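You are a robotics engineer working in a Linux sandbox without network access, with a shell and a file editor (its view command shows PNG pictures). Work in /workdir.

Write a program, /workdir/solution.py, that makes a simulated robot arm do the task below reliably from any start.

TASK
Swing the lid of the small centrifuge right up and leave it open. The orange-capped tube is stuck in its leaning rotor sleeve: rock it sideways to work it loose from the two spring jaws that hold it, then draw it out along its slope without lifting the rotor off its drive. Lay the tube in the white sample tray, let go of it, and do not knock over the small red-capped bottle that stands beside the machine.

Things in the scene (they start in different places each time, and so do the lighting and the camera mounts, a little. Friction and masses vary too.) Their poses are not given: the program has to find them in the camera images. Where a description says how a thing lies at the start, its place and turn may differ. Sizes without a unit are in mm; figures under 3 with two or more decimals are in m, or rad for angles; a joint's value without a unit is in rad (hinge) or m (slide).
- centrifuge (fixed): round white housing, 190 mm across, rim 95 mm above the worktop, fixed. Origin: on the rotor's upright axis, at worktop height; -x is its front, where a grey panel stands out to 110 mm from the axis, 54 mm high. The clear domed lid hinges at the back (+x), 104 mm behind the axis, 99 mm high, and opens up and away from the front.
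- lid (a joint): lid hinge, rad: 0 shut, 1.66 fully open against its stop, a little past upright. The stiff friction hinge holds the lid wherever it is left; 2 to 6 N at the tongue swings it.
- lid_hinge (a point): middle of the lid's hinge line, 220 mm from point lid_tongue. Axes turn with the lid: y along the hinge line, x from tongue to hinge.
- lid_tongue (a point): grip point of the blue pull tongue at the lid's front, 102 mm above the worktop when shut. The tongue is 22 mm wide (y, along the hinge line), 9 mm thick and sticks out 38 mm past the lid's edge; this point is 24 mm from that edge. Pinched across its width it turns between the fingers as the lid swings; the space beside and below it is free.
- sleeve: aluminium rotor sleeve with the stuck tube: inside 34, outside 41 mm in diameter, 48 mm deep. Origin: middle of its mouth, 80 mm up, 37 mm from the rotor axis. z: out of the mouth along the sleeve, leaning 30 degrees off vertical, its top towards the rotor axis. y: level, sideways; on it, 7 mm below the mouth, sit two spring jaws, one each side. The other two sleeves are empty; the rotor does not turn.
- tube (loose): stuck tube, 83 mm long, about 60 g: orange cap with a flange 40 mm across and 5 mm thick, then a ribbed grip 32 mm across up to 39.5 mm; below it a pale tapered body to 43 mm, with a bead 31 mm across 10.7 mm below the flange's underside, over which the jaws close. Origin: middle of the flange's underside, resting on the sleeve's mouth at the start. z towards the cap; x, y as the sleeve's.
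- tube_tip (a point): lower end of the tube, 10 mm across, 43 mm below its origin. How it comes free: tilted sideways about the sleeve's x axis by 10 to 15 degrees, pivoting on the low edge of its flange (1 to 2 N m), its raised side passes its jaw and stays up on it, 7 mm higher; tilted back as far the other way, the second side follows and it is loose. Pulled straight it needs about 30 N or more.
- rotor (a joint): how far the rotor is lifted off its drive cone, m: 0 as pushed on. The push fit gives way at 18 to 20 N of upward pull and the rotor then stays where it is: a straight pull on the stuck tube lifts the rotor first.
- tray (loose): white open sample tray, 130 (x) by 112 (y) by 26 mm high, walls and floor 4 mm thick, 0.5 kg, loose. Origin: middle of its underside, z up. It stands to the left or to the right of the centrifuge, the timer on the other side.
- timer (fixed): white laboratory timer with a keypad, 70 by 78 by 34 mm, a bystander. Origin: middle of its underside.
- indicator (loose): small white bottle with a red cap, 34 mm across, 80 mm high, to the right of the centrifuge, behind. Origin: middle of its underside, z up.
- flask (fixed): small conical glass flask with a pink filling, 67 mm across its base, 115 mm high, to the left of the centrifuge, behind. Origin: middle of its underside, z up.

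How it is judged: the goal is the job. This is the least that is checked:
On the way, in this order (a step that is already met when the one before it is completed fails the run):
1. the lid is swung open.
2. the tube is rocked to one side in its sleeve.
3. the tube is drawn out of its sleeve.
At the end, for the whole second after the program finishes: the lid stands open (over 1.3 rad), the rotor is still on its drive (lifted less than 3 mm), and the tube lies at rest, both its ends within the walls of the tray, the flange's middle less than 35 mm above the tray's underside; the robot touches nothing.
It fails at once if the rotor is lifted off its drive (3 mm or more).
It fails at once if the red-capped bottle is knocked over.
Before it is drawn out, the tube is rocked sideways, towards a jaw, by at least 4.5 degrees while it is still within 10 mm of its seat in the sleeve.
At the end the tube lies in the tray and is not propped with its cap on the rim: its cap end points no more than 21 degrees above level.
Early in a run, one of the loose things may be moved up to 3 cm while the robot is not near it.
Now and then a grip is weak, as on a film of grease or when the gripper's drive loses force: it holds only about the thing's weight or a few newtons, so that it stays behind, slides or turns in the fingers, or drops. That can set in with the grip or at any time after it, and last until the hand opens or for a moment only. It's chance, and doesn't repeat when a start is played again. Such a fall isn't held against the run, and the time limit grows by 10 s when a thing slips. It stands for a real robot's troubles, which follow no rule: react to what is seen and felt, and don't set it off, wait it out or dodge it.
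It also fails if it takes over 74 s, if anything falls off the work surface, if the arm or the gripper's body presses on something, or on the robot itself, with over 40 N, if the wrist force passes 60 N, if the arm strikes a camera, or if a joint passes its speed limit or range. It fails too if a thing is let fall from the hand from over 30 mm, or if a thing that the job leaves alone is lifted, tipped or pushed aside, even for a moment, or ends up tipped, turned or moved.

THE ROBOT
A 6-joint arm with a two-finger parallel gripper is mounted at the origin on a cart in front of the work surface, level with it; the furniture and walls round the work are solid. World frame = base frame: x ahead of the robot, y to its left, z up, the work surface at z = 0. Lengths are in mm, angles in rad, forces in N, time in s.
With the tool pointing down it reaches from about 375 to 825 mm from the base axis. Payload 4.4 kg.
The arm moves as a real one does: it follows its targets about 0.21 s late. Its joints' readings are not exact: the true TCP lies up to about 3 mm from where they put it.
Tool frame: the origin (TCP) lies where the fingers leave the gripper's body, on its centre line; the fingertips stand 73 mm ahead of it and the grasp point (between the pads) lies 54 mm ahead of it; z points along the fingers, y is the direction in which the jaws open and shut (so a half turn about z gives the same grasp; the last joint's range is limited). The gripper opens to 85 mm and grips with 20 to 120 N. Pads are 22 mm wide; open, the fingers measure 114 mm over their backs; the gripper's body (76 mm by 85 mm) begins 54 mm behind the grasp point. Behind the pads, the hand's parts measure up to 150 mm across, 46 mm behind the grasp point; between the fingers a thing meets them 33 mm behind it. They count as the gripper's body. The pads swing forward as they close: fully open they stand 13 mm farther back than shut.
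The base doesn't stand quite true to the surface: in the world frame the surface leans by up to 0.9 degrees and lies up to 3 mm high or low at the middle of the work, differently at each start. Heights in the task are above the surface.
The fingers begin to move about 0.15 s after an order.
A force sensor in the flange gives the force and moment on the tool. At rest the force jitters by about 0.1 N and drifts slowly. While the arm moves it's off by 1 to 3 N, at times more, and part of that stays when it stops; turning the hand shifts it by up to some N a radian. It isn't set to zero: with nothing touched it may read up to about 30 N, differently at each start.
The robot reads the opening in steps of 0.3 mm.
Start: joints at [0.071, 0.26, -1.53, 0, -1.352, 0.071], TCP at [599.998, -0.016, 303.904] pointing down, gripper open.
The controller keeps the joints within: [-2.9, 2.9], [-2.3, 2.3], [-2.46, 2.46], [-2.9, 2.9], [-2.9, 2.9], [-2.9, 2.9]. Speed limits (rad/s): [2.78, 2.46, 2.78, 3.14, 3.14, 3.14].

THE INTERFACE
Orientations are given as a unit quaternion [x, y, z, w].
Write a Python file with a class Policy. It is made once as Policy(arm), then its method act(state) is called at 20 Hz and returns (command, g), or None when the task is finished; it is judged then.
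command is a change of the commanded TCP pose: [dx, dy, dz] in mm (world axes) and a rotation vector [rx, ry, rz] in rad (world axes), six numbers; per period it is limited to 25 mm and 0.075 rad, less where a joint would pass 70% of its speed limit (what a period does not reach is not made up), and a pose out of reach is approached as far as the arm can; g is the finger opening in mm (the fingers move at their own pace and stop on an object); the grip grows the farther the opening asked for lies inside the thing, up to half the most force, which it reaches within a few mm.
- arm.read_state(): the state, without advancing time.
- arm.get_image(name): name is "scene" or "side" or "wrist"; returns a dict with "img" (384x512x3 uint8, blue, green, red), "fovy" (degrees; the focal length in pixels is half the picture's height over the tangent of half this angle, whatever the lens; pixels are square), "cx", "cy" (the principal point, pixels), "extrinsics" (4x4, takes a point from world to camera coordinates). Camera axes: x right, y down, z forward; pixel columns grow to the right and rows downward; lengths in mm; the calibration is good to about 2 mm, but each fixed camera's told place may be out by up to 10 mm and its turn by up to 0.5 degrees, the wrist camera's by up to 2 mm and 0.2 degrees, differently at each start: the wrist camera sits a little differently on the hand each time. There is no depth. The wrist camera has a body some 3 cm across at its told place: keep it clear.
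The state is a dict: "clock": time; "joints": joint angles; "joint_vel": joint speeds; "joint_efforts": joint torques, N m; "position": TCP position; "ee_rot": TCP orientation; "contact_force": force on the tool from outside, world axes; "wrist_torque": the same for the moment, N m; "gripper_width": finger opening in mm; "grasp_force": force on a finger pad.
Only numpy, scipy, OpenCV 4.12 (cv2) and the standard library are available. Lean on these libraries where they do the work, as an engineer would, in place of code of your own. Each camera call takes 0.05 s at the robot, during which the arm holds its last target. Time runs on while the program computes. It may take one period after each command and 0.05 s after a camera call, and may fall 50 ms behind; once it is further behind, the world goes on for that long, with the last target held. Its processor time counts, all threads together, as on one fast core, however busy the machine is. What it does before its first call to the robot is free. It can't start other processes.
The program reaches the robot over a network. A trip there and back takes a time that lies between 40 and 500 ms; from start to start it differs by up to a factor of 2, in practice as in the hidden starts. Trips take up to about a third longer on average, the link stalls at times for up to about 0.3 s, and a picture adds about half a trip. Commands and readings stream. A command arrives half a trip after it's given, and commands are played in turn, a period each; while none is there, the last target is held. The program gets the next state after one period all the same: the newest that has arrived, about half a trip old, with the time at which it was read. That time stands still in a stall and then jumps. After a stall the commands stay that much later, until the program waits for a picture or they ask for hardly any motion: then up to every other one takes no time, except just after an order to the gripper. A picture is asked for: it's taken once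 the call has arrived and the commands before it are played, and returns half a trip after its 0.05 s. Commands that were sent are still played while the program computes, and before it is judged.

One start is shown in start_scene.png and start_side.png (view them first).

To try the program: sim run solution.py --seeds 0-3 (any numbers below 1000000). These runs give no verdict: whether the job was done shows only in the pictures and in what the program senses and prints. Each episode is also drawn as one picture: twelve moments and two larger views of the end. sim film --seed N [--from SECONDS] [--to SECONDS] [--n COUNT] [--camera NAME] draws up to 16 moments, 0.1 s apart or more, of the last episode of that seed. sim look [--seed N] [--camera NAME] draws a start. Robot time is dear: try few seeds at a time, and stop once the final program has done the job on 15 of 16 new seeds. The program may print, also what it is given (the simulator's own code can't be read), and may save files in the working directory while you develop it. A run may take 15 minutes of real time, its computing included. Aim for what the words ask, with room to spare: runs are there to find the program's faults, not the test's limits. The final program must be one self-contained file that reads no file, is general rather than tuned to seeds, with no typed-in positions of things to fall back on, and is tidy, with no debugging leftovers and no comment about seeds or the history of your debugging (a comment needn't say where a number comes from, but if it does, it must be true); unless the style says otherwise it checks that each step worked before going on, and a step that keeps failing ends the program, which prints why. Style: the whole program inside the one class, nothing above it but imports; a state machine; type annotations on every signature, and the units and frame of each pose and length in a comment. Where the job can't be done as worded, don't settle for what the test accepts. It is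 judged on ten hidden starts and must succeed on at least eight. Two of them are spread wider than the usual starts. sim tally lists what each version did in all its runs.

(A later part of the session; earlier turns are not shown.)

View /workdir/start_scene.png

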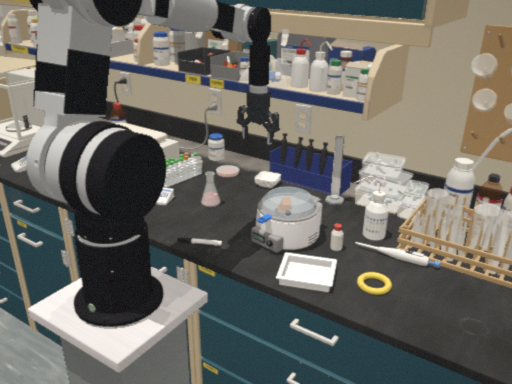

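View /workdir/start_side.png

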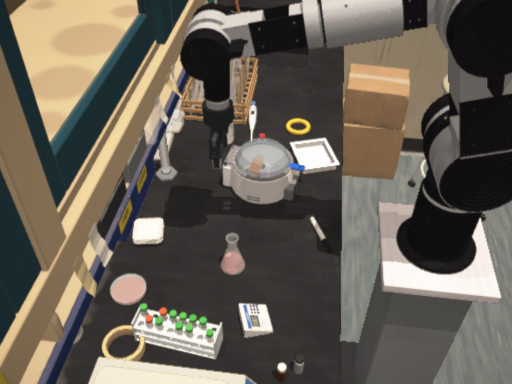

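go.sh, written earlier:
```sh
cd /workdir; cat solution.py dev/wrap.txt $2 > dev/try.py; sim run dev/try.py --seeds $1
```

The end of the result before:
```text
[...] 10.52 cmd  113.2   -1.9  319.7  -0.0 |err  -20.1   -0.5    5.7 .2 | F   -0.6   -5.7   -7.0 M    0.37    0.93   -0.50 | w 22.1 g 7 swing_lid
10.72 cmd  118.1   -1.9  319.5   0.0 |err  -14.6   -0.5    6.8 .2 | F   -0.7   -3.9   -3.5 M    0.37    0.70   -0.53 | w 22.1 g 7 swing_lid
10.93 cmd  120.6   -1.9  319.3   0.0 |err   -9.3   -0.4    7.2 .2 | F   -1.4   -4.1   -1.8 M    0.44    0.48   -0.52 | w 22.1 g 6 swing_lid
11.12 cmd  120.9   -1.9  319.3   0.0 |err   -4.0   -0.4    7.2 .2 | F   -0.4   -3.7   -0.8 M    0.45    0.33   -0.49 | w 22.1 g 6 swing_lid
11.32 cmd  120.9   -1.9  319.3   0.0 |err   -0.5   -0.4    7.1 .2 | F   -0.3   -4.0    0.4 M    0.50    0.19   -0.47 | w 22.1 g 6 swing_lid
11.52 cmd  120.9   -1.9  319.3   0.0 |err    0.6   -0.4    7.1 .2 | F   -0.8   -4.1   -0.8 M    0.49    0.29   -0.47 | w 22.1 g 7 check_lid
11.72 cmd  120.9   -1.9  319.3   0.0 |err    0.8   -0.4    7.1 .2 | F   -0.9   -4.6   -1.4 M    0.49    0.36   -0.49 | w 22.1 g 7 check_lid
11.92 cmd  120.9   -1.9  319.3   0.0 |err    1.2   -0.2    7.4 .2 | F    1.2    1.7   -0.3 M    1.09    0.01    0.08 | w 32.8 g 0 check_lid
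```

```bash
cd /workdir && wc solution.py && sed -n 1,420p solution.py
```

```bash
cd /workdir && sed -n '421,$p' solution.py
```

```bash
cd /workdir && cat dev/go.sh dev/wrap.txt dev/inj.txt; sim tally
```

```text
  881  5594 48276 solution.py
from collections import Counter
from functools import partial
from typing import Any, Callable, Generator, Optional

import cv2
import numpy as np
from scipy.optimize import least_squares
from scipy.spatial.transform import Rotation


class Policy:
    """Opens the centrifuge, rocks the stuck tube loose, draws it out and lays it in the tray.

    A state machine: each state is a generator that yields one command per period, checks its
    own result and returns the name of the next state.

    Lengths are in mm, angles in rad, forces in N, times in s, picture coordinates in px.
    Positions and rotations are in the world frame unless a comment names another one.
    The hand's position is that of its grasp point, between the pads.
    """

    Command = tuple[np.ndarray, float]  # change of the TCP pose (mm, rad; world), opening (mm)
    Pose = tuple[np.ndarray, Rotation]  # position (mm) and orientation
    View = dict[str, Any]  # a picture with its calibration
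    Sighting = tuple[View, Callable[[np.ndarray], np.ndarray], np.ndarray]  # view, model, outline
    Steps = Generator[Command, None, Any]

    PERIOD = 0.05  # s
    MAX_VISITS = 6  # how often one state may be entered
    UP = np.array([0.0, 0.0, 1.0])
    GRASP_POINT = np.array([0.0, 0.0, 54.0])  # mm, tool frame
    # The elbow's range keeps the wrist (mm behind the grasp point) a least distance (mm) from the shoulder.
    SHOULDER, WRIST_BEHIND, LEAST_REACH = np.array([0.0, 0.0, 345.0]), 347.0, 370.0
    # Greatest x (mm) of the wrist and of the grasp point that keeps the arm off the shelf behind the work.
    WRIST_LIMIT, GRASP_LIMIT = 645.0, 710.0

    # An outline is the reach (px) of a silhouette along each of these picture directions.
    DIRECTIONS = np.array([np.cos(np.arange(36) * np.pi / 18), np.sin(np.arange(36) * np.pi / 18)])
    RING = np.c_[DIRECTIONS.T, np.zeros(36)]  # unit circle about z

    # Centrifuge frame, mm.
    HINGE = np.array([104.0, 0.0, 99.0])
    HOUSING = np.vstack([RING * 105, RING * 105 + UP * 100, RING * 70 + UP * 140])  # with the lid shut
    SLEEVE_RADIUS, SLEEVE_HEIGHT = 37.0, 80.0
    SLEEVE_LEAN = np.radians(30)
    # Lid frame (origin on the hinge), mm.
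    TONGUE_POINT = np.array([-220.0, 0.0, 3.0])
    TONGUE_GRIP = np.array([-222.0, 0.0, 3.0])
    TONGUE = TONGUE_POINT + np.array([[x, side * y, z] for x, y in ((-14, 9), (-12, 11), (28, 11))
                                      for side in (-1, 1) for z in (-4, 4)])
    LID_GOAL, LID_LEAST = 1.63, 1.48  # rad: where the swing ends; the same with the shelf close behind
    # Tube frame, mm.
    CAP = np.vstack([RING * 20, RING * 20 + UP * 5, RING * 16 + UP * 39.5])
    TIP = UP * -43
    BODY = np.vstack([CAP, RING * 5 + TIP])
    CAP_GRIP = UP * 28
    # Tray frame, mm.
    TRAY_HALF = np.array([65.0, 56.0])
    TRAY_LIP = 7.0  # how far the rim is seen to stand out past the walls
    TRAY_WALL, TRAY_HEIGHT = 4.0, 26.0

    # Finger openings, mm.
    WIDE, ROUND_TONGUE, ON_TONGUE, ROUND_CAP, ON_CAP = 85.0, 48.0, 21.4, 54.0, 20.0
    PINCH = 11.0  # N on each pad at the tongue
    # The hand leans less than the sleeve, which keeps the elbow off its limit.
    CAP_HAND_LEAN = np.radians(20)
    TONGUE_STANDOFF = 65.0  # mm back along the fingers
    CAP_STANDOFF = 40.0  # mm back along the fingers; any more and the wrist nears the wall cabinet
    ROCK_TILT = np.radians(14)
    LEAD_IN = 0.06  # rad of tilting before the fingers close
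    LEAD_IN_RATE, ROCK_RATE = np.radians(4.5), np.radians(7)  # rad/s
    ROCKED_LIFT = 12.0  # mm above the seat, where the rocking aims to leave the tube
    LOOSE_LIFT = 9.0  # mm above the seat: the bead is clear of both jaws
    DRAWN_LIFT = 54.0  # mm above the seat: the tip is well out of the sleeve
    MAX_PULL = 10.0  # N upwards, about half of what lifts the rotor
    MAX_FORCE = 48.0  # N in any direction
    CARRY_HEIGHT = 190.0  # mm, grasp point above the worktop
    LAY_LEAN, MAX_HAND_LEAN = np.radians(57), np.radians(50)  # off vertical: tube, hand

    def __init__(self, arm: Any) -> None:
        self.arm = arm
        self.state = arm.read_state()
        self.pos, self.rot = self._hand_now()  # commanded hand pose
        self.opening = self.WIDE  # commanded, mm
        self.force_zero = self.state["contact_force"]  # N, reading with nothing touched
        self.force_clock = -1.0  # s, time of the last force reading given way to
        self.base = np.zeros(3)  # centrifuge origin, mm
        self.yaw = 0.0  # centrifuge's turn about z, rad
        self.azimuth = 0.0  # bearing of the sleeve from the rotor axis, rad
        self.lid = 0.0  # rad
        self.sides: list[int] = []  # signs of the tilts still to make about the sleeve's x axis
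        self.loosened = False
        self.overview: Policy.View = {}  # side picture with the lid shut
        self.tray: Policy.Pose = (np.zeros(3), Rotation.identity())
        self.tube: Policy.Pose = (np.zeros(3), Rotation.identity())
        self.held: Policy.Pose = (np.zeros(3), Rotation.identity())  # tube in the hand's frame
        self.phase = "survey"
        self.trouble = ""
        self.steps = self._run()

    def act(self, state: dict[str, Any]) -> Optional[Command]:
        self.state = state
        return next(self.steps, None)

    # ------------------------------------------------------------------ state machine

    def _run(self) -> Steps:
        states = {
            "survey": self._survey, "grip_tongue": self._grip_tongue, "swing_lid": self._swing_lid,
            "check_lid": self._check_lid, "find_tray": self._find_tray, "find_sleeve": self._find_sleeve,
            "grip_cap": self._grip_cap, "rock": self._rock, "draw": self._draw, "let_go": self._let_go,
            "carry": self._carry, "lay": self._lay, "find_tube": self._find_tube, "pick_up": self._pick_up,
        }
        visits: Counter[str] = Counter()
        while self.phase != "done":
            visits[self.phase] += 1
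            if visits[self.phase] > self.MAX_VISITS:
                print(f"Giving up at '{self.phase}': {self.trouble}.")
                return
            self.phase = yield from states[self.phase]()
        print(f"Done at {self.state['clock']:.1f} s: the lid is open and the tube lies in the tray.")

    def _retry(self, phase: str, trouble: str) -> str:
        """Reports a failed check and names the state that deals with it."""
        self.trouble = trouble
        print(f"{self.state['clock']:.1f} s, {self.phase}: {trouble}.")
        return phase

    def _survey(self) -> Steps:
        """Finds the centrifuge from its tongue and from the cap seen through the lid."""
        self.overview = self.arm.get_image("side")
        spotted = self._spot_tongue(self.overview) or self._spot_tongue(self.arm.get_image("scene"))
        if spotted is None:
            yield from self._move(self.pos + self.UP * 30)
            return self._retry("survey", "no blue tongue in the fixed cameras")
        yield from self._face(spotted[0] + [80, 0, 0], self._hand(0, 0.15), 170)
        high = self.arm.get_image("wrist")
        spotted = self._spot_tongue(high)
        if spotted is None:
            return self._retry("survey", "no blue tongue in the wrist camera")
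        tongue, yaw = spotted
        base = tongue * [1, 1, 0] + self._turn(yaw).apply([110, 0, 0])
        cap = self._outline(high, self._orange(high), base + self.RING * 60 + self.UP * 100, 0)
        if cap is None:
            return self._retry("survey", "no orange cap under the lid")
        middle = np.linalg.lstsq(self.DIRECTIONS.T, cap, rcond=None)[0]
        outward = self._on_level(high, middle, 95)[0] - base
        guess = np.r_[base, yaw, np.arctan2(outward[1], outward[0])]
        spread = np.array([30, 30, 3, 0.5, 2])
        sightings = [(high, self._seated_cap, cap)] + self._sight_tongue(high, guess)
        guess, _ = self._fit(sightings, guess, spread)

        tongue = self._lid_points(guess[:3], guess[3], 0, self.TONGUE_GRIP)
        yield from self._face(tongue, self._hand(guess[3], 0), self.TONGUE_STANDOFF)
        sightings += self._sight_tongue(self.arm.get_image("wrist"), guess)
        found, misfit = self._fit(sightings, guess, spread)
        if len(sightings) < 3 or misfit > 3.5:
            return self._retry("survey", "the pictures do not match the centrifuge")
        self.base, self.yaw, self.azimuth = found[:3], found[3], found[4]
        return "grip_tongue"

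    def _grip_tongue(self) -> Steps:
        self.opening = self.ROUND_TONGUE
        pos, rot = self._tongue_grasp(self.lid)
        yield from self._face(pos, rot, self.TONGUE_STANDOFF)
        if not (yield from self._approach(pos)):
            return self._retry("check_lid", "the fingers met something on the way to the tongue")
        yield from self._close(self.ON_TONGUE)
        if not self._gripping(19, 25, 2):
            return self._retry("check_lid", "no grip on the tongue")
        return "swing_lid"

    def _swing_lid(self) -> Steps:
        """Leads the tongue round the hinge, giving way sideways; the light pinch lets it slide lengthwise."""
        start, goal = self.lid, self._lid_goal()
        sideways, give = self._turn(self.yaw).apply([0, 1, 0]), 0.0  # give: mm
        for share in self._ramp(1.0 + 2.9 * (goal - start)):
            give += sideways @ self._give_way(7.0)
            self._keep_pinch()
            pos, rot = self._tongue_grasp(start + share * (goal - start))
            yield self._step(pos + give * sideways, rot)
            offset = self._turn(-self.yaw).apply(self._hand_now()[0] - self.base) - self.HINGE
            self.lid = max(np.arctan2(offset[2], -offset[0]), 0.0)
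            if not self._gripping(19, 25, 2):
                return self._retry("check_lid", "the grip on the tongue gave way")
            if np.linalg.norm(self._force()) > self.MAX_FORCE:
                return self._retry("check_lid", "the lid resists")
        yield from self._hold(0.4)
        self.lid = goal
        return "check_lid"

    def _check_lid(self) -> Steps:
        """Lets go of the tongue and measures the lid's angle."""
        yield from self._open(self.ROUND_TONGUE + 12)
        yield from self._face(*self._tongue_grasp(self.lid), self.TONGUE_STANDOFF)
        angle = self._lid_angle(self.arm.get_image("wrist"))
        if angle is None:
            self.lid = max(self.lid - 0.4, 0.0)
            return self._retry("check_lid", "the tongue is not in sight")
        self.lid = angle
        if angle < self._lid_goal() - 0.1:
            return self._retry("grip_tongue", f"the lid stands at only {angle:.2f} rad")
        self.opening = self.WIDE
        yield from self._glide(self.base + self._turn(self.yaw).apply([-40, 0, 330]), self._hand(self.yaw, 0.15))
        return "find_tray"

    def _find_tray(self) -> Steps:
        """Spots the tray in the side picture and measures it from above."""
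        beside = self.base - [100, 0, 0]  # middle of the strip searched
        rough, _ = self._match_tray(self.overview, beside, (210, 520), 5.0, 10)
        yield from self._face(rough[0] - [10, 0, 0], self._hand(0, 0.15), 240)
        self.tray, match = self._match_tray(self.arm.get_image("wrist"), rough[0], (70, 70), 2.0, 3)
        if match < 0.6:
            self.overview = self.arm.get_image("side")
            return self._retry("find_tray", "the tray is not where it was spotted")
        return "find_sleeve"

    def _find_sleeve(self) -> Steps:
        """Measures the seated cap, and with it the sleeve, from two sides."""
        guess = np.r_[self.base, self.azimuth]
        sightings = []
        grip = self._place(self._sleeve(self.base, self.azimuth), self.CAP_GRIP)
        for heading, distance in ((self.azimuth / 3, 130), (self.azimuth, self.CAP_STANDOFF + 5)):
            yield from self._face(grip, self._hand(heading, self.CAP_HAND_LEAN), distance)
            view = self.arm.get_image("wrist")
            outline = self._outline(view, self._orange(view), self._seated_cap(guess), 25)
            if outline is None:
                return self._retry("find_sleeve", "the cap is not in sight")
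            sightings.append((view, self._seated_cap, outline))
        found, misfit = self._fit(sightings, guess, np.array([10, 10, 5, 0.3]))
        if misfit > 3:
            return self._retry("find_sleeve", "the pictures do not match a seated cap")
        self.base, self.azimuth = found[:3], found[3]
        self.tube = self._sleeve(self.base, self.azimuth)
        return "grip_cap"

    def _grip_cap(self) -> Steps:
        """Grips the cap in the sleeve with a pad above each jaw, so the pads carry the rocking moment.

        The fingers close while the hand is already tilting: started from rest, the arm's joints break
        loose one after the other, which would drive the gripped tube hard into its seat.
        """
        sleeve = self._sleeve(self.base, self.azimuth)[1]
        tilt, pitch = self._tilts()
        self.sides = self._rocks_needed()
        side = self.sides[0] or -np.copysign(1, tilt)
        pos = self._place(self.tube, self.CAP_GRIP)
        rot = self._hand(self.azimuth, self.CAP_HAND_LEAN)
        run_up = sleeve.apply([side * self.LEAD_IN, 0, 0])
        along_tube = sleeve.apply([tilt, np.clip(pitch, -0.17, 0), 0])
        rot = Rotation.from_rotvec(self._room_to_turn(pos, rot, along_tube - run_up) + run_up) * rot
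        self._note_hold((pos, rot))
        pivot = self.tube[0] + sleeve.apply([0, -20 * side, 0])  # low edge of the flange
        leads = np.arange(-self.LEAD_IN, 0.11, self.LEAD_IN_RATE * self.PERIOD)  # rad past the tube's own tilt
        turns = [Rotation.from_rotvec(sleeve.apply([side * lead, 0, 0])) for lead in leads]
        path = [(pivot + turn.apply(pos - pivot), turn * rot) for turn in turns]

        self.opening = self.ROUND_CAP
        yield from self._face(*path[0], self.CAP_STANDOFF - max(self._lift(), 0) / 2)
        if not (yield from self._approach(path[0][0])):
            return self._retry("let_go", "the fingers met something on the way to the cap")
        for lead, pose in zip(leads, path):
            if lead > 0.008:
                self.opening = self.ON_CAP
            yield self._step(*pose)
            if self._gripping(28, 35):
                return "rock"
        return self._retry("let_go", "no firm grip on the cap")

    def _rock(self) -> Steps:
        """Tilts the tube towards one jaw, then the other, then upright, never pulling hard."""
        mouth, sleeve = self._sleeve(self.base, self.azimuth)
        origin, turn = self._place((self.pos, self.rot), self.held[0]), self.rot * self.held[1]
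        # Tube poses in the sleeve's frame: x, y, z (mm) and a rotation vector (rad).
        aim = np.r_[sleeve.inv().apply(origin - mouth), (sleeve.inv() * turn).as_rotvec()]
        ceiling = max(aim[2], self.ROCKED_LIFT)  # mm
        upright = self._hand_for((mouth, sleeve))
        give = np.zeros(3)  # mm
        deadline = self.state["clock"] + 16
        for leg, side in enumerate(self.sides):
            wanted = sleeve.apply([side * self.ROCK_TILT, 0, 0])
            tilt = side * np.linalg.norm(self._room_to_turn(*upright, wanted)) if side > 0 else side * self.ROCK_TILT
            start, sweep = aim, abs(tilt - aim[3])
            lever = 17.5 if start[2] < 3 else 20.0  # mm of rise per rad, off the seat and on a jaw
            height = start[2] + lever * sweep if side else ceiling
            end = np.array([0, -1.2 * side, height, tilt, 0, 0])
            seconds = 0.3 + max(sweep / self.ROCK_RATE, (height - start[2]) / 2.5)
            progress = 0.0
            while progress < 1:
                # The rocking slows to a halt as the pull on the rotor nears its limit.
                pace = np.clip((self.MAX_PULL + self._force()[2]) / 4, 0, 1)
                progress = min(progress + pace * self.PERIOD / seconds, 1)
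                aim = start + (self._ease(progress) if leg else progress) * (end - start)
                aim[2] = min(aim[2], ceiling)
                give += self._give_way(2.5)
                yield self._step(*self._hand_for((mouth + sleeve.apply(aim[:3]) + give,
                                                  sleeve * Rotation.from_rotvec(aim[3:]))))
                if not self._gripping(26, 37):
                    return self._retry("let_go", "the grip on the cap gave way")
                if np.linalg.norm(self._force()) > self.MAX_FORCE or self.state["clock"] > deadline:
                    self.loosened = False
                    return self._retry("let_go", "the tube resists")
        yield from self._settle(3)
        in_place = self._look_at_held_tube()
        self.loosened = in_place and self._lift() > self.LOOSE_LIFT
        if not self.loosened:
            return self._retry("let_go", "the tube has not risen with the hand")
        return "draw"

    def _draw(self) -> Steps:
        """Draws the loose tube out along the sleeve's axis."""
        free = ((yield from self._slide(self._lift() + 6, 12, self._pulling))
                and (yield from self._slide(self.DRAWN_LIFT, 50, self._pulling)))
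        yield from self._settle(3)
        if self._empty():
            return self._retry("let_go", "the tube stayed behind")
        self._look_at_held_tube()
        if free and self._in_sleeve_frame(self.TIP)[2] > 3:
            return "carry"
        self.loosened = free
        if self._lift() > self.ROCKED_LIFT:
            yield from self._slide(self.ROCKED_LIFT, 20, partial(self._pressing, 6))
        return self._retry("let_go", "the tube did not come clear of the sleeve")

    def _let_go(self) -> Steps:
        """Releases the tube over the rotor and sees how it has come to rest."""
        yield from self._open(self.ROUND_CAP + 10)
        grip = self._place(self._sleeve(self.base, self.azimuth), self.CAP_GRIP)
        if np.linalg.norm(self.pos - grip) < 30:
            yield from self._glide(self.pos - self.rot.apply(self.UP * 20))
        yield from self._face(grip, self._hand(self.azimuth, self.CAP_HAND_LEAN), self.CAP_STANDOFF + 8)
        tube = self._fit_tube([self.arm.get_image("wrist")], [self._sleeve(self.base, self.azimuth)], 60)
        if tube is not None:
            self.tube = tube
        return "grip_cap" if tube is not None and self._in_sleeve() else "find_tube"

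    def _carry(self) -> Steps:
        """Lifts the tube clear and brings it over the tray, the hand upright and turned for laying."""
        height = self.base[2] + self.CARRY_HEIGHT
        rot = self._hand(self._laying_line()[0], 0)
        lifted = np.r_[self.pos[:2], height]
        if self.pos[2] > height - 50:  # just drawn: keep the rising wrist away from the wall cabinet
            lifted[0] -= 45
        for aim in ((lifted, self.rot), (np.r_[self.tray[0][:2], height - 20], rot)):
            if not (yield from self._glide(*aim, 170, 0.65, self._empty)):
                return self._retry("find_tube", "the tube has dropped")
        if not (yield from self._settle(4)):
            self.pos, self.rot = self._hand_now()
        return "lay"

    def _lay(self) -> Steps:
        """Lowers the leaning tube until it touches the tray's floor, and lets it sink onto its side."""
        pos, rot = self._laying_pose()
        yield from self._move(pos + self.UP * 45, rot, 90)
        if self._empty():
            return self._retry("find_tube", "the tube has dropped")
        self._look_at_held_tube()
        pos, rot = self._laying_pose()
        axis = (rot * self.held[1]).apply(self.UP)
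        if 0.35 < axis[2] < 0.8:
            yield from self._move(pos + self.UP * 12, rot, 80)
            self.force_zero = self.state["contact_force"]
            yield from self._glide(pos - self.UP * 10, None, 8, stop=partial(self._pressing, 4.5))
            yield from self._hold(0.3)
        else:  # level or upright, the tube cannot yield by turning in the fingers: stop just short of the floor
            yield from self._move(pos + self.UP * 8, rot, 40)
        yield from self._open(self.ROUND_CAP)
        yield from self._glide(self.pos - self.rot.apply(self.UP * 50), None, 120)
        self.tube = (self.tray[0] + self.UP * 22, self.tube[1])
        return "find_tube"

    def _find_tube(self) -> Steps:
        """Finds the tube wherever it has come to rest, and ends the job if that is in the tray."""
        self.opening = self.WIDE
        rot = self._hand(self._heading() / 3, 0.2)
        yield from self._face(self._before_lid(np.r_[self.pos[:2], self.base[2]] if self.pos[2] > self.base[2] + 130
                                               else self.tube[0]), rot, 200)
        views = [(yield from self._still_view())]
        spot = self._spot_cap(views[0])
        for name in ("side", "scene"):
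            if spot is None:
                views, spot = [], self._spot_cap(self.arm.get_image(name))
        if spot is None:
            yield from self._face(self.base - [100, 0, 0], rot, 330)
            return self._retry("find_tube", "the tube is not in sight")
        if not views or np.linalg.norm(self._project(views[0], spot) - [256, 170]) > 130:
            yield from self._face(self._before_lid(spot), rot, 200)
            views = [(yield from self._still_view())]
        yield from self._face(self._before_lid(spot - rot.apply([35, 0, 0])), rot, 145)
        views.append(self.arm.get_image("wrist"))
        tray, match = self._match_tray(views[0], self.tray[0], (40, 40), 2.0, 3)
        if match > 0.7:
            self.tray = tray
        tube = self._search_tube(views)
        if tube is None:
            return self._retry("find_tube", "the pictures do not match the cap")
        self.tube = tube
        if self._in_tray():
            return "done"
        return self._retry("let_go" if self._in_sleeve() else "pick_up", "the tube does not lie in the tray")

    def _pick_up(self) -> Steps:
        """Grips a fallen tube across its cap from above, leaning away from the housing if that is near."""
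        axis, cap = self.tube[1].apply(self.UP), self._place(self.tube, self.UP * 23)
        # Of the two headings along the tube, take the one nearer to this, which the last joint can reach.
        easy = np.arctan2(cap[1], cap[0]) - 0.7 * np.sign(self.tray[0][1] - self.base[1])
        rot = self._hand(easy + (np.arctan2(axis[1], axis[0]) - easy + np.pi / 2) % np.pi - np.pi / 2, 0)
        outward = rot.inv().apply((cap - self.base) * [1, 1, 0])  # mm, tool frame
        if 100 < np.linalg.norm(outward) < 215:
            roll = rot.apply([0.35 * np.clip(outward[1] / 80, -1, 1), 0, 0])
            rot = Rotation.from_rotvec(self._room_to_turn(cap, rot, roll)) * rot
        self.opening = self.ROUND_CAP - 6
        grip = cap - rot.apply(self.UP * 9)
        yield from self._move(np.r_[grip[:2], max(grip[2] + 60, self.base[2] + 135)], rot)
        if not (yield from self._move(grip + self.UP * 30)):
            yield from self._move(self.pos + self.UP * 90)
            return self._retry("find_tube", "the fallen tube is out of reach")
        yield from self._approach(grip, 10)
        yield from self._close(self.ON_CAP)
        self._note_hold(self._hand_now())
```

```text
        if self._gripping(26, 43) and (yield from self._glide(self.pos + self.UP * 30, None, 30, stop=self._pulling)):
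            return "carry"
        yield from self._open(self.ROUND_CAP)
        yield from self._glide(self.pos + self.UP * 60)
        return self._retry("find_tube", "the fallen tube could not be picked up")

    # ------------------------------------------------------------------ geometry

    @staticmethod
    def _turn(angle: float) -> Rotation:
        return Rotation.from_euler("z", angle)

    @staticmethod
    def _hand(heading: float, lean: float) -> Rotation:
        """Fingers down and leant towards the heading, jaws level, camera on the upper side."""
        return Rotation.from_euler("ZYX", [heading, -lean, np.pi])

    @staticmethod
    def _place(pose: Pose, points: np.ndarray) -> np.ndarray:
        """Takes points (mm) from the frame of a pose to the frame the pose is given in."""
        return pose[0] + pose[1].apply(points)

    def _heading(self) -> float:
        return self.rot.as_euler("ZYX")[0]

    def _before_lid(self, point: np.ndarray) -> np.ndarray:
        """The nearest point that the hand can look down on without touching the open lid."""
        local = self._turn(-self.yaw).apply(point - self.base)
        if abs(local[1]) < 190:
            local[0] = min(local[0], 0.0)
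        return self.base + self._turn(self.yaw).apply(local)

    def _room_to_turn(self, pos: np.ndarray, rot: Rotation, turn: np.ndarray) -> np.ndarray:
        """As much of a turn (rotation vector) of the hand at a pose as the elbow's range and the shelf allow."""
        for share in np.linspace(1, 0.05, 20):
            wrist = pos - (Rotation.from_rotvec(share * turn) * rot).apply(self.UP * self.WRIST_BEHIND)
            if np.linalg.norm(wrist - self.SHOULDER) > self.LEAST_REACH and wrist[0] < self.WRIST_LIMIT:
                return share * turn
        return np.zeros(3)

    def _lid_points(self, base: np.ndarray, yaw: float, angle: float, points: np.ndarray) -> np.ndarray:
        return self._place((base + self._turn(yaw).apply(self.HINGE), Rotation.from_euler("ZY", [yaw, angle])), points)

    def _shut_tongue(self, x: np.ndarray) -> np.ndarray:
        """The tongue's corners for x = centrifuge origin (mm), its yaw, ..."""
        return self._lid_points(x[:3], x[3], 0, self.TONGUE)

    def _tongue_grasp(self, angle: float) -> Pose:
        """The hand leans as the tongue recedes, so that the wrist just rises: clear of the shelf, no joint turning back."""
        return (self._lid_points(self.base, self.yaw, angle, self.TONGUE_GRIP),
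                self._hand(self.yaw, np.arcsin(0.66 * (1 - np.cos(angle)))))

    def _lid_goal(self) -> float:
        """Just short of the lid's stop, or as far as the shelf lets the hand follow."""
        for angle in np.arange(self.LID_GOAL, self.LID_LEAST, -0.01):
            if self._tongue_grasp(angle)[0][0] < self.GRASP_LIMIT:
                return angle
        return self.LID_LEAST

    def _sleeve(self, base: np.ndarray, azimuth: float) -> Pose:
        mouth = base + self._turn(azimuth).apply([self.SLEEVE_RADIUS, 0, self.SLEEVE_HEIGHT])
        return mouth, Rotation.from_euler("ZY", [azimuth, -self.SLEEVE_LEAN])

    def _seated_cap(self, x: np.ndarray) -> np.ndarray:
        """The cap's edges for x = centrifuge origin (mm), ..., the sleeve's azimuth."""
        return self._place(self._sleeve(x[:3], x[-1]), self.CAP)

    def _in_sleeve_frame(self, point: np.ndarray) -> np.ndarray:
        """Takes a point (mm) from the tube's frame to the sleeve's."""
        mouth, sleeve = self._sleeve(self.base, self.azimuth)
        return sleeve.inv().apply(self._place(self.tube, point) - mouth)

    def _lift(self) -> float:
        """How far (mm) the tube stands above its seat."""
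        return self._in_sleeve_frame(np.zeros(3))[2]

    def _tilts(self) -> tuple[float, float]:
        """The tube's tilts about the sleeve's x and y axes."""
        axis = self._in_sleeve_frame(self.UP) - self._in_sleeve_frame(np.zeros(3))
        return np.arctan2(-axis[1], axis[2]), np.arctan2(axis[0], axis[2])

    def _rocks_needed(self) -> list[int]:
        """Signs of the tilts that free the tube from how it sits now; 0 is upright."""
        tilt = self._tilts()[0]
        side = 1 if tilt > 0.08 else -1  # from upright, towards the robot first
        if self.loosened and self._lift() > 5:
            return [0]
        if abs(tilt) > 0.2 and self._lift() > 4:  # one side is up on its jaw
            return [-side, 0]
        return [side, -side, 0]

    def _in_sleeve(self) -> bool:
        tip = self._in_sleeve_frame(self.TIP)
        return tip[2] < -15 and np.hypot(*tip[:2]) < 20 and self._lift() > -5

    def _in_tray(self) -> bool:
        """Both ends lie within the walls, low down, and the cap is not propped on the rim."""
        ends = self.tray[1].inv().apply(self._place(self.tube, np.array([self.TIP, self.UP * 39.5])) - self.tray[0])
        rise = self.tube[1].apply(self.UP)[2]
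        return bool(np.all(np.abs(ends[:, :2]) < self.TRAY_HALF - 1) and ends[:, 2].mean() < 35
                    and rise < np.sin(np.radians(21)))

    def _note_hold(self, hand: Pose) -> None:
        self.held = (hand[1].inv().apply(self.tube[0] - hand[0]), hand[1].inv() * self.tube[1])

    def _hand_for(self, tube: Pose) -> Pose:
        """The hand pose that puts the held tube at a pose."""
        rot = tube[1] * self.held[1].inv()
        return tube[0] - rot.apply(self.held[0]), rot

    def _laying_line(self) -> tuple[float, float]:
        """The heading along which to lay the tube, and the room (mm) from the tray's middle to its wall there.

        The hand leans in across the arm from the side away from the centrifuge, its wrist well out from the base.
        """
        centre, turn = self.tray
        angles = np.radians(np.arange(70, 126, 5))  # between the tray's bearing and the heading
        headings = np.arctan2(centre[1], centre[0]) - np.sign(centre[1] - self.base[1]) * angles
        wrists = centre[:2] - 260 * np.c_[np.cos(headings), np.sin(headings)]  # mm
        cramped = np.maximum(420 - np.linalg.norm(wrists, axis=1), 0)
        across = headings - turn.as_euler("ZYX")[0]
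        halves = (self.TRAY_HALF - self.TRAY_WALL) / (np.abs(np.c_[np.cos(across), np.sin(across)]) + 1e-6)
        rooms = np.minimum(halves.min(axis=1), self.TRAY_HALF[0] - self.TRAY_WALL)
        too_far = np.abs(headings - self.azimuth) > 2.9  # the hand would turn the wrong way round
        best = np.argmax(rooms - cramped - 1000 * too_far - np.abs(angles - np.pi / 2))
        return headings[best], rooms[best]

    def _laying_pose(self) -> Pose:
        """The hand pose at which the held tube touches the floor, placed to settle in the tray's middle."""
        heading, room = self._laying_line()
        axis = self.held[1].apply(self.UP)
        pitch = np.arctan2(-axis[0], -axis[2])  # the tube's lean with the hand upright
        lean = np.clip(self.LAY_LEAN - pitch, 0, self.MAX_HAND_LEAN) if pitch > -0.8 else 0.0
        rot = self._hand(heading, lean)
        ahead = room - 12 if abs(pitch + lean) < 1.3 else 41  # mm; a leaning tube slides back as it settles
        tip = self.tray[0] + self._turn(heading).apply([np.sign(pitch + lean) * ahead, 0, 0])
        pos = tip - rot.apply(self._place(self.held, self.TIP))
        lowest = min(rot.apply(self._place(self.held, self.BODY))[:, 2].min(), -19)  # mm, tube or fingertips
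        return np.r_[pos[:2], self.tray[0][2] + self.TRAY_WALL - lowest], rot

    # ------------------------------------------------------------------ touch

    def _hand_now(self) -> Pose:
        rot = Rotation.from_quat(self.state["ee_rot"])
        return self.state["position"] + rot.apply(self.GRASP_POINT), rot

    def _force(self) -> np.ndarray:
        return self.state["contact_force"] - self.force_zero

    def _pressing(self, limit: float) -> bool:
        return self._force()[2] > limit

    def _pulling(self) -> bool:
        return -self._force()[2] > self.MAX_PULL

    def _gripping(self, narrowest: float, widest: float, least_force: float = 8.0) -> bool:
        return narrowest < self.state["gripper_width"] < widest and self.state["grasp_force"] >= least_force

    def _empty(self) -> bool:
        return self.state["gripper_width"] < self.ON_CAP + 3

    def _keep_pinch(self) -> None:
        """Trims the opening (mm) so that the pinch on the tongue stays light."""
        trimmed = self.opening + 0.002 * (self.state["grasp_force"] - self.PINCH)
        self.opening = np.clip(trimmed, self.ON_TONGUE - 0.5, self.ON_TONGUE + 0.7)

    def _give_way(self, borne: float) -> np.ndarray:
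        """The shift (mm) for this period that eases any force above what is borne (N); each reading counts once."""
        if self.state["clock"] == self.force_clock:
            return np.zeros(3)
        self.force_clock = self.state["clock"]
        force = self._force()
        return np.clip(0.16 * (force - np.clip(force, -borne, borne)), -4, 4) * self.PERIOD

    # ------------------------------------------------------------------ motion

    def _step(self, pos: np.ndarray, rot: Rotation) -> Command:
        shift = pos - rot.apply(self.GRASP_POINT) - self.pos + self.rot.apply(self.GRASP_POINT)
        turn = (rot * self.rot.inv()).as_rotvec()
        self.pos, self.rot = pos, rot
        return np.r_[shift, turn], self.opening

    def _hold(self, seconds: float) -> Steps:
        for _ in range(round(seconds / self.PERIOD)):
            yield np.zeros(6), self.opening

    @staticmethod
    def _ease(time: float) -> float:
        """The share of a way covered in a share of the time, starting and ending gently."""
        return time * time * (3 - 2 * time)

    def _ramp(self, seconds: float) -> list[float]:
        """Shares of a way, one per period."""
        count = int(np.ceil(seconds / self.PERIOD))
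        return [self._ease((index + 1) / count) for index in range(count)]

    def _glide(self, pos: np.ndarray, rot: Optional[Rotation] = None, speed: float = 220.0, spin: float = 0.8,
               stop: Optional[Callable[[], bool]] = None) -> Steps:
        """Commands a straight move (mean mm/s, rad/s). If `stop` holds, halts there and returns False."""
        start_pos, start_rot = self.pos, self.rot
        turn = np.zeros(3) if rot is None else (rot * start_rot.inv()).as_rotvec()
        for share in self._ramp(max(np.linalg.norm(pos - start_pos) / speed, np.linalg.norm(turn) / spin) + 0.15):
            yield self._step(start_pos + share * (pos - start_pos), Rotation.from_rotvec(share * turn) * start_rot)
            if stop is not None and stop():
                back_pos, back_rot = self._hand_now()
                yield from self._glide(back_pos, back_rot, 400, 1.0)
                return False
        return True

    def _settle(self, tolerance: float) -> Steps:
        """Waits for the hand to come to rest within a tolerance (mm) of its target; returns whether it did."""
        for _ in range(36):
            pos, rot = self._hand_now()
            if (np.linalg.norm(pos - self.pos) < tolerance and (rot * self.rot.inv()).magnitude() < 0.015
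                    and np.abs(self.state["joint_vel"]).max() < 0.04):
                return True
            yield from self._hold(self.PERIOD)
        return False

    def _move(self, pos: np.ndarray, rot: Optional[Rotation] = None, speed: float = 220.0) -> Steps:
        """Moves through free space, making up what the controller cut short; returns whether it came to rest there."""
        rot = self.rot if rot is None else rot
        for _ in range(2):
            yield from self._glide(pos, rot, speed)
            if (yield from self._settle(3)):
                return True
            self.pos, self.rot = self._hand_now()
        return False

    def _face(self, target: np.ndarray, rot: Rotation, distance: float) -> Steps:
        """Moves the hand to point at a target from a distance (mm), which also puts it before the camera."""
        return (yield from self._move(target - rot.apply(self.UP * distance), rot))

    def _slide(self, lift: float, speed: float, stop: Callable[[], bool]) -> Steps:
        """Moves the held tube along the sleeve's axis to a lift (mm) above its seat, at a speed (mm/s)."""
        mouth, sleeve = self._sleeve(self.base, self.azimuth)
        pos, rot = self._hand_for((mouth + sleeve.apply(self.UP * lift), sleeve))
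        return (yield from self._glide(pos, rot, speed, 0.2, stop))

    def _approach(self, pos: np.ndarray, speed: float = 55.0) -> Steps:
        """Moves the open fingers round a thing (mm/s); returns False if they meet something."""
        self.force_zero = self.state["contact_force"]
        if not (yield from self._glide(pos, None, speed, stop=partial(self._pressing, 10))):
            return False
        yield from self._settle(1.5)
        if self._pressing(10):
            return False
        self.force_zero = self.state["contact_force"]
        return True

    def _close(self, opening: float) -> Steps:
        self.opening = opening
        for _ in range(30):
            yield from self._hold(self.PERIOD)
            if self.state["grasp_force"] > 6:
                break
        yield from self._hold(0.2)

    def _open(self, opening: float) -> Steps:
        self.opening = opening
        for _ in range(30):
            if self.state["gripper_width"] > opening - 4:
                break
            yield from self._hold(self.PERIOD)

    # ------------------------------------------------------------------ sight

    @staticmethod
    def _focal(view: View) -> float:
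        return view["img"].shape[0] / 2 / np.tan(np.radians(view["fovy"]) / 2)

    def _project(self, view: View, points: np.ndarray) -> np.ndarray:
        local = points @ view["extrinsics"][:3, :3].T + view["extrinsics"][:3, 3]  # mm, camera frame
        return local[..., :2] / local[..., 2:] * self._focal(view) + [view["cx"], view["cy"]]

    def _on_level(self, view: View, pixels: np.ndarray, height: float) -> np.ndarray:
        """Where the rays through pixels meet the level z = height (mm)."""
        camera = np.linalg.inv(view["extrinsics"])
        flat = (np.atleast_2d(pixels) - [view["cx"], view["cy"]]) / self._focal(view)
        rays = np.c_[flat, np.ones(len(flat))] @ camera[:3, :3].T
        return camera[:3, 3] + rays * (height - camera[2, 3]) / rays[:, 2:]

    @staticmethod
    def _colour(view: View, lowest_hue: int, highest_hue: int) -> np.ndarray:
        """Saturation (0 to 255) within a band of OpenCV hues, 0 elsewhere; shadows change it little."""
        hsv = cv2.cvtColor(view["img"], cv2.COLOR_BGR2HSV)
        return hsv[..., 1] & cv2.inRange(hsv, (lowest_hue, 0, 45), (highest_hue, 255, 255))

    def _orange(self, view: View) -> np.ndarray:
        return self._colour(view, 5, 21)

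    def _blue(self, view: View) -> np.ndarray:
        return self._colour(view, 100, 116)

    @staticmethod
    def _blobs(mask: np.ndarray) -> list[np.ndarray]:
        """The edge pixels of each patch in a mask, largest first."""
        mask = cv2.morphologyEx(mask.astype(np.uint8), cv2.MORPH_CLOSE, np.ones((3, 3), np.uint8))
        contours, _ = cv2.findContours(mask, cv2.RETR_EXTERNAL, cv2.CHAIN_APPROX_NONE)
        return [c[:, 0] for c in sorted(contours, key=cv2.contourArea, reverse=True) if cv2.contourArea(c) > 15]

    def _reach(self, pixels: np.ndarray) -> np.ndarray:
        return (pixels @ self.DIRECTIONS).max(axis=-2)

    def _outline(self, view: View, colour: np.ndarray, expected: np.ndarray, margin: float) -> Optional[np.ndarray]:
        """Outline of the coloured patch within a margin (px) of expected points; NaN where it is cut off."""
        size = np.array(colour.shape[::-1])
        pixels = self._project(view, expected)
        low, high = np.clip([pixels.min(0) - margin, pixels.max(0) + margin], 0, size).astype(int)
        if min(high - low) < 8:
            return None
        blobs = self._blobs(cv2.threshold(colour[low[1]:high[1], low[0]:high[0]], 0, 1, cv2.THRESH_OTSU)[1])
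        if not blobs:
            return None
        edge = blobs[0] + low
        farthest = edge[(edge @ self.DIRECTIONS).argmax(0)]
        cut = np.any((farthest == 0) | (farthest == size - 1), axis=1)
        return None if cut.mean() > 0.6 else np.where(cut, np.nan, self._reach(edge) + 0.3)

    def _fit(self, sightings: list[Sighting], guess: np.ndarray, spread: np.ndarray) -> tuple[np.ndarray, float]:
        """Fits model parameters to outlines, near a guess; also returns the mean misfit (px)."""
        def misfits(x: np.ndarray) -> np.ndarray:
            gaps = np.concatenate([self._reach(self._project(view, model(x))) - outline
                                   for view, model, outline in sightings])
            return np.r_[gaps[np.isfinite(gaps)], (x - guess) / spread]

        result = least_squares(misfits, guess, loss="soft_l1", x_scale=spread, max_nfev=25, ftol=1e-4)
        return result.x, np.abs(result.fun[:-len(guess)]).mean()

    def _spot_tongue(self, view: View) -> Optional[tuple[np.ndarray, float]]:
        """Rough middle (mm) and yaw of the shut lid's tongue: the blue patch of its size within reach."""
        best, least = None, 25.0
        for edge in self._blobs(self._blue(view) > 110):
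            middle, size, degrees = cv2.minAreaRect(self._on_level(view, edge, 104)[:, :2].astype(np.float32))
            mismatch = abs(max(size) - 42) + abs(min(size) - 25)  # mm
            if 300 < middle[0] < 600 and abs(middle[1]) < 300 and mismatch < least:
                yaw = np.radians((degrees + (90 if size[0] > size[1] else 0)) % 180 - 90)
                best, least = (np.r_[middle, 102], yaw), mismatch
        return best

    def _sight_tongue(self, view: View, guess: np.ndarray) -> list[Sighting]:
        """The shut tongue's outline, if seen, less its inner end, which the lid hides in part."""
        outline = self._outline(view, self._blue(view), self._shut_tongue(guess), 15)
        if outline is None:
            return []
        ends = self._project(view, self._shut_tongue(guess)[[0, 2, -3, -1]])
        inward = ends[2:].mean(0) - ends[:2].mean(0)
        hidden = inward @ self.DIRECTIONS > 0.25 * np.linalg.norm(inward)
        return [(view, self._shut_tongue, np.where(hidden, np.nan, outline))]

    def _lid_angle(self, view: View) -> Optional[float]:
        """The lid angle at which the tongue best covers a blue patch."""
        angles = np.arange(0, 1.72, 0.01)
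        corners = np.array([self._lid_points(self.base, self.yaw, angle, self.TONGUE) for angle in angles])
        expected = self._reach(self._project(view, corners))
        best, least = None, 12.0  # px
        for highest_hue in range(108, 117):  # some cut parts the tongue from the navy things behind it
            for edge in self._blobs(self._colour(view, 100, highest_hue) > 110)[:12]:
                misfits = np.sqrt(np.mean((expected - self._reach(edge)) ** 2, axis=1))
                if misfits.min() < least:
                    best, least = angles[misfits.argmin()], misfits.min()
        return best

    def _match_tray(self, view: View, near: np.ndarray, reach: tuple[float, float], cell: float,
                    step_degrees: int) -> tuple[Pose, float]:
        """Finds a bright rectangle of the tray's size on the dark worktop, within an x and y reach (mm) of a point.

        Works on a plan of the rim's level with cells of the given size (mm). A perfect match scores 1.
        """
        level = self.TRAY_HEIGHT - 2 * cell
        gap, border = 2 * cell, 12.0
        half = int((np.linalg.norm(self.TRAY_HALF + self.TRAY_LIP + gap + border)) / cell)
        xs, ys = (np.arange(-int(r / cell) - half, int(r / cell) + half + 1) * cell for r in reach)
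        plan = near + np.dstack([*np.meshgrid(xs, ys), np.full((len(ys), len(xs)), level)])
        grey = view["img"].min(axis=2).astype(np.float32)
        coloured = (view["img"].max(axis=2) - grey > 60).astype(np.uint8)
        grey[cv2.dilate(coloured, np.ones((7, 7), np.uint8)) > 0] = 0
        housing = cv2.convexHull(self._project(view, self.base + self.HOUSING).astype(np.int32))
        cv2.fillConvexPoly(grey, housing, np.nan)
        grey = cv2.remap(grey, self._project(view, plan).astype(np.float32), None, cv2.INTER_NEAREST,
                         borderValue=np.nan)
        bright = np.nan_to_num(np.clip((grey - np.nanpercentile(grey, 40) - 40) / 20, -1, 1)).astype(np.float32)
        cells = (np.mgrid[-half:half + 1, -half:half + 1][::-1] * cell).reshape(2, -1).T
        best, most = self.tray, -1.0
        for yaw in np.radians(np.arange(0, 180, step_degrees)):
            outside = np.max(np.abs(cells @ self._turn(yaw).as_matrix()[:2, :2]) - self.TRAY_HALF, axis=1)
            inner = outside < self.TRAY_LIP
            outer = np.abs(outside - self.TRAY_LIP - gap - border / 2) < border / 2
            template = (inner / inner.sum() - outer / outer.sum()).reshape(2 * half + 1, -1) / 2
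            _, match, _, (column, row) = cv2.minMaxLoc(
                cv2.matchTemplate(bright, template.astype(np.float32), cv2.TM_CCORR))
            if match > most:
                best, most = (plan[row + half, column + half] - self.UP * level, self._turn(yaw)), match
        return best, most

    def _fit_tube(self, views: list[View], guesses: list[Pose], margin: float) -> Optional[Pose]:
        """The tube pose that best fits the cap's outlines, found within a margin (px) of the first guess."""
        def pose(start: Policy.Pose, x: np.ndarray) -> Policy.Pose:
            return start[0] + x[:3], start[1] * Rotation.from_rotvec([x[3], x[4], 0])

        def cap(start: Policy.Pose, x: np.ndarray) -> np.ndarray:
            return self._place(pose(start, x), self.CAP)

        outlines = [self._outline(view, self._orange(view), self._place(guesses[0], self.CAP), margin)
                    for view in views]
        if any(outline is None for outline in outlines):
            return None
        best, least = None, 2.0  # px
        for guess in guesses:
            sightings = [(view, partial(cap, guess), outline) for view, outline in zip(views, outlines)]
            found, misfit = self._fit(sightings, np.zeros(5), np.array([15, 15, 15, 0.6, 0.6]))
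            if misfit < least:
                best, least = pose(guess, found), misfit
        return best

    def _look_at_held_tube(self) -> bool:
        """Measures the tube in the hand anew; returns whether it is still where it was gripped."""
        view = self.arm.get_image("wrist")
        self.state = self.arm.read_state()
        pos, rot = self._hand_now()
        expected = (self._place((pos, rot), self.held[0]), rot * self.held[1])
        swung = [Rotation.from_rotvec(rot.apply([0, angle, 0])) for angle in (0, -0.6, 0.6)]
        tube = self._fit_tube([view], [(pos + s.apply(expected[0] - pos), s * expected[1]) for s in swung], 70)
        if tube is None:
            self.tube = expected
            return False
        self.tube = tube
        self._note_hold((pos, rot))
        return np.linalg.norm(self._place(tube, self.CAP_GRIP) - pos) < 8

    def _spot_cap(self, view: View) -> Optional[np.ndarray]:
        """Rough middle (mm) of the orange patch of the cap's size, on the worktop or in the centrifuge."""
        best, least = None, 22.0  # mm
        for edge in self._blobs(self._orange(view) > 150):
            inside = np.linalg.norm((self._on_level(view, edge.mean(0), 85)[0] - self.base)[:2]) < 90
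            points = self._on_level(view, edge, self.base[2] + (85 if inside else 22))
            middle, size, _ = cv2.minAreaRect(points[:, :2].astype(np.float32))
            mismatch = abs(max(size) - 48) + abs(min(size) - 38)
            if middle[0] > 280 and np.hypot(*middle) < 800 and mismatch < least:
                best, least = np.r_[middle, points[0, 2]], mismatch
        return best

    def _search_tube(self, views: list[View]) -> Optional[Pose]:
        """The pose of a tube that may point any way."""
        middle = self._spot_cap(views[-1])
        if middle is None:
            return None
        turns = [Rotation.from_euler("ZY", [heading, 1.5]) for heading in np.arange(8) * np.pi / 4]
        guesses = [(middle - turn.apply(self.UP * 18), turn) for turn in turns]
        return self._fit_tube(views, guesses, 45)

    def _still_view(self) -> Steps:
        """A wrist picture, taken once the cap has stopped rolling."""
        view = self.arm.get_image("wrist")
        for _ in range(8):
            yield from self._hold(0.25)
            before, view = view, self.arm.get_image("wrist")
            spots = self._spot_cap(before), self._spot_cap(view)
            if spots[0] is None or spots[1] is None or np.linalg.norm(spots[0] - spots[1]) < 1:
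                break
        return view
```

```text
cd /workdir; cat solution.py dev/wrap.txt $2 > dev/try.py; sim run dev/try.py --seeds $1


import pickle, time, traceback
np.set_printoptions(precision=2, suppress=True, linewidth=170)
_Base = Policy
class _Arm:
    def __init__(s, arm, ims): s.arm, s.ims = arm, ims
    def read_state(s): return s.arm.read_state()
    def get_image(s, n):
        d = s.arm.get_image(n); pickle.dump(('im', (n, d, s.arm.read_state())), s.ims); return d
class Policy(_Base):
    def __init__(s, arm):
        s._ims, s._log, s._ph, s._mf = [], [], None, []
        s._id = int(time.time() * 1000) % 10**9
        s._f = open(f'data/run_{s._id}.pkl', 'wb', buffering=0); super().__init__(_Arm(arm, s._f))
    def _save(s):
        extra = {k: v for k, v in vars(s).items() if isinstance(v, (np.ndarray, Rotation, float, tuple))}
        pickle.dump(('ex', extra), s._f)
    def _fit(s, *a):
        r = super()._fit(*a); s._mf.append(round(float(r[1]), 2)); return r
    def _match_tray(s, *a):
        r = super()._match_tray(*a); s._mf.append(('tray', r[0][0].round()[:2].tolist(), round(np.degrees(r[0][1].as_euler('ZYX')[0])), round(r[1], 2))); return r
    def _info(s):
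        p = s._ph; L = [l for l in s._log[s._i0:]]; F = np.array([l[5] for l in L]) if L else np.zeros((1, 3))
        t = ''
        if p in ('swing_lid', 'rock', 'draw', 'lay', 'grip_cap'): t += f'|F|max {np.linalg.norm(F, axis=1).max():.0f} Fz {F[:, 2].min():.1f}..{F[:, 2].max():.1f} '
        if p in ('survey', 'find_sleeve'): t += f'{s.base} yaw {np.degrees(s.yaw):.1f} az {np.degrees(s.azimuth):.1f}'
        if p == 'check_lid': t += f'lid {s.lid:.2f}'
        if p in ('rock', 'draw', 'let_go'): t += f'tube@sleeve {s._in_sleeve_frame(np.zeros(3))} tilt {np.degrees(s._tilts()[0]):.1f} '
        if p in ('rock', 'draw', 'lay', 'grip_cap', 'pick_up'): a = s.held[1].apply(s.UP); t += f'held {s._place(s.held, s.CAP_GRIP)} pitch {np.degrees(np.arctan2(-a[0], -a[2])):.0f}'
        if p == 'find_tube':
            e = s.tray[1].inv().apply(s._place(s.tube, np.array([s.TIP, s.UP * 39.5])) - s.tray[0]); t += f'tip {e[0]} top {e[1]} elev {np.degrees(np.arcsin(s.tube[1].apply(s.UP)[2])):.1f}'
        print(f"  [{s.state['clock']:.1f}] {p} {t} {s._mf or ''}"); s._mf = []
    def act(s, st):
        if not s._log: print('log', s._id); s._ph, s._i0 = s.phase, 0
        try: out = super().act(st)
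        except Exception:
            print(traceback.format_exc()); out = None
        if s.phase != s._ph: s._save(); s._info(); s._ph, s._i0 = s.phase, len(s._log)
        s._log.append((st, s.pos.copy(), s.rot.as_quat(), s.opening, s.phase, s._force()))
        pickle.dump(('log', s._log[-1]), s._f)
        return out
_Logged = Policy
class Policy(_Logged):
    done = set(); on = None; n = 0; shift = None
    def act(s, st):
        if 'miss' in FAULTS and s.phase == 'rock' and 'miss' not in s.done:
            s.done.add('miss'); s.shift = s.tray; c = s.tray[0].copy(); c[:2] = [s.base[0] - 175, s.base[1] + np.sign(c[1] - s.base[1]) * 20]; s.tray = (c, s.tray[1])
        if s.shift is not None and s.phase == 'find_tube': s.tray, s.shift = s.shift, None
        out = super().act(st)
        if out is None: return out
        c, g = out
        if s.phase == 'rock': s.n += 1
        for f, cond, w in (('lid', s.phase == 'swing_lid' and s.lid > 0.45, 27), ('rock', s.n > 50, 38), ('draw', s.phase == 'draw', 36),
                           ('drop', s.phase == 'carry', 42)):
            if f in FAULTS and f not in s.done and cond: s.done.add(f); s.on = w; s.k = 0; print('   INJECT', f)
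        if s.on:
            s.k += 1
            if g > 45 or s.k > (34 if s.on == 36 else 14): s.on = None
            else: g = s.on
        return c, g
versions 1-5: 5 runs
version 6, dev/try.py: 4 runs, on seeds 1-4; peak wrist force 35 N, highest fall 3 mm
version 7, dev/try_5.py: 1 runs, on seeds 5; peak wrist force 41 N, highest fall 3 mm
version 8, dev/try_6.py: 1 runs, on seeds 6; peak wrist force 27 N, highest fall 1 mm
version 9, dev/try_7.py: 1 runs, on seeds 7; peak wrist force 34 N, highest fall 2 mm
version 10, dev/try_5.py: 1 runs, on seeds 5; peak wrist force 62 N, highest fall 0 mm
version 11, dev/try_8.py: 1 runs, on seeds 8; peak wrist force 29 N, highest fall 2 mm
version 12, dev/try_9.py: 1 runs, on seeds 9; peak wrist force 29 N, highest fall 0 mm
version 13, dev/try_5.py: 1 runs, on seeds 5; peak wrist force 56 N, highest fall 3 mm
version 14, dev/try_9.py: 1 runs, on seeds 9; peak wrist force 40 N, highest fall 0 mm
version 15, dev/try_9.py: 1 runs, on seeds 9; peak wrist force 43 N, highest fall 20 mm
version 16, dev/try.py: 2 runs, on seeds 16-17; peak wrist force 44 N, highest fall 0 mm
version 17, dev/try.py: 1 runs, on seeds 17; peak wrist force 32 N, highest fall 2 mm
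The program as it stands hasn't run.
```

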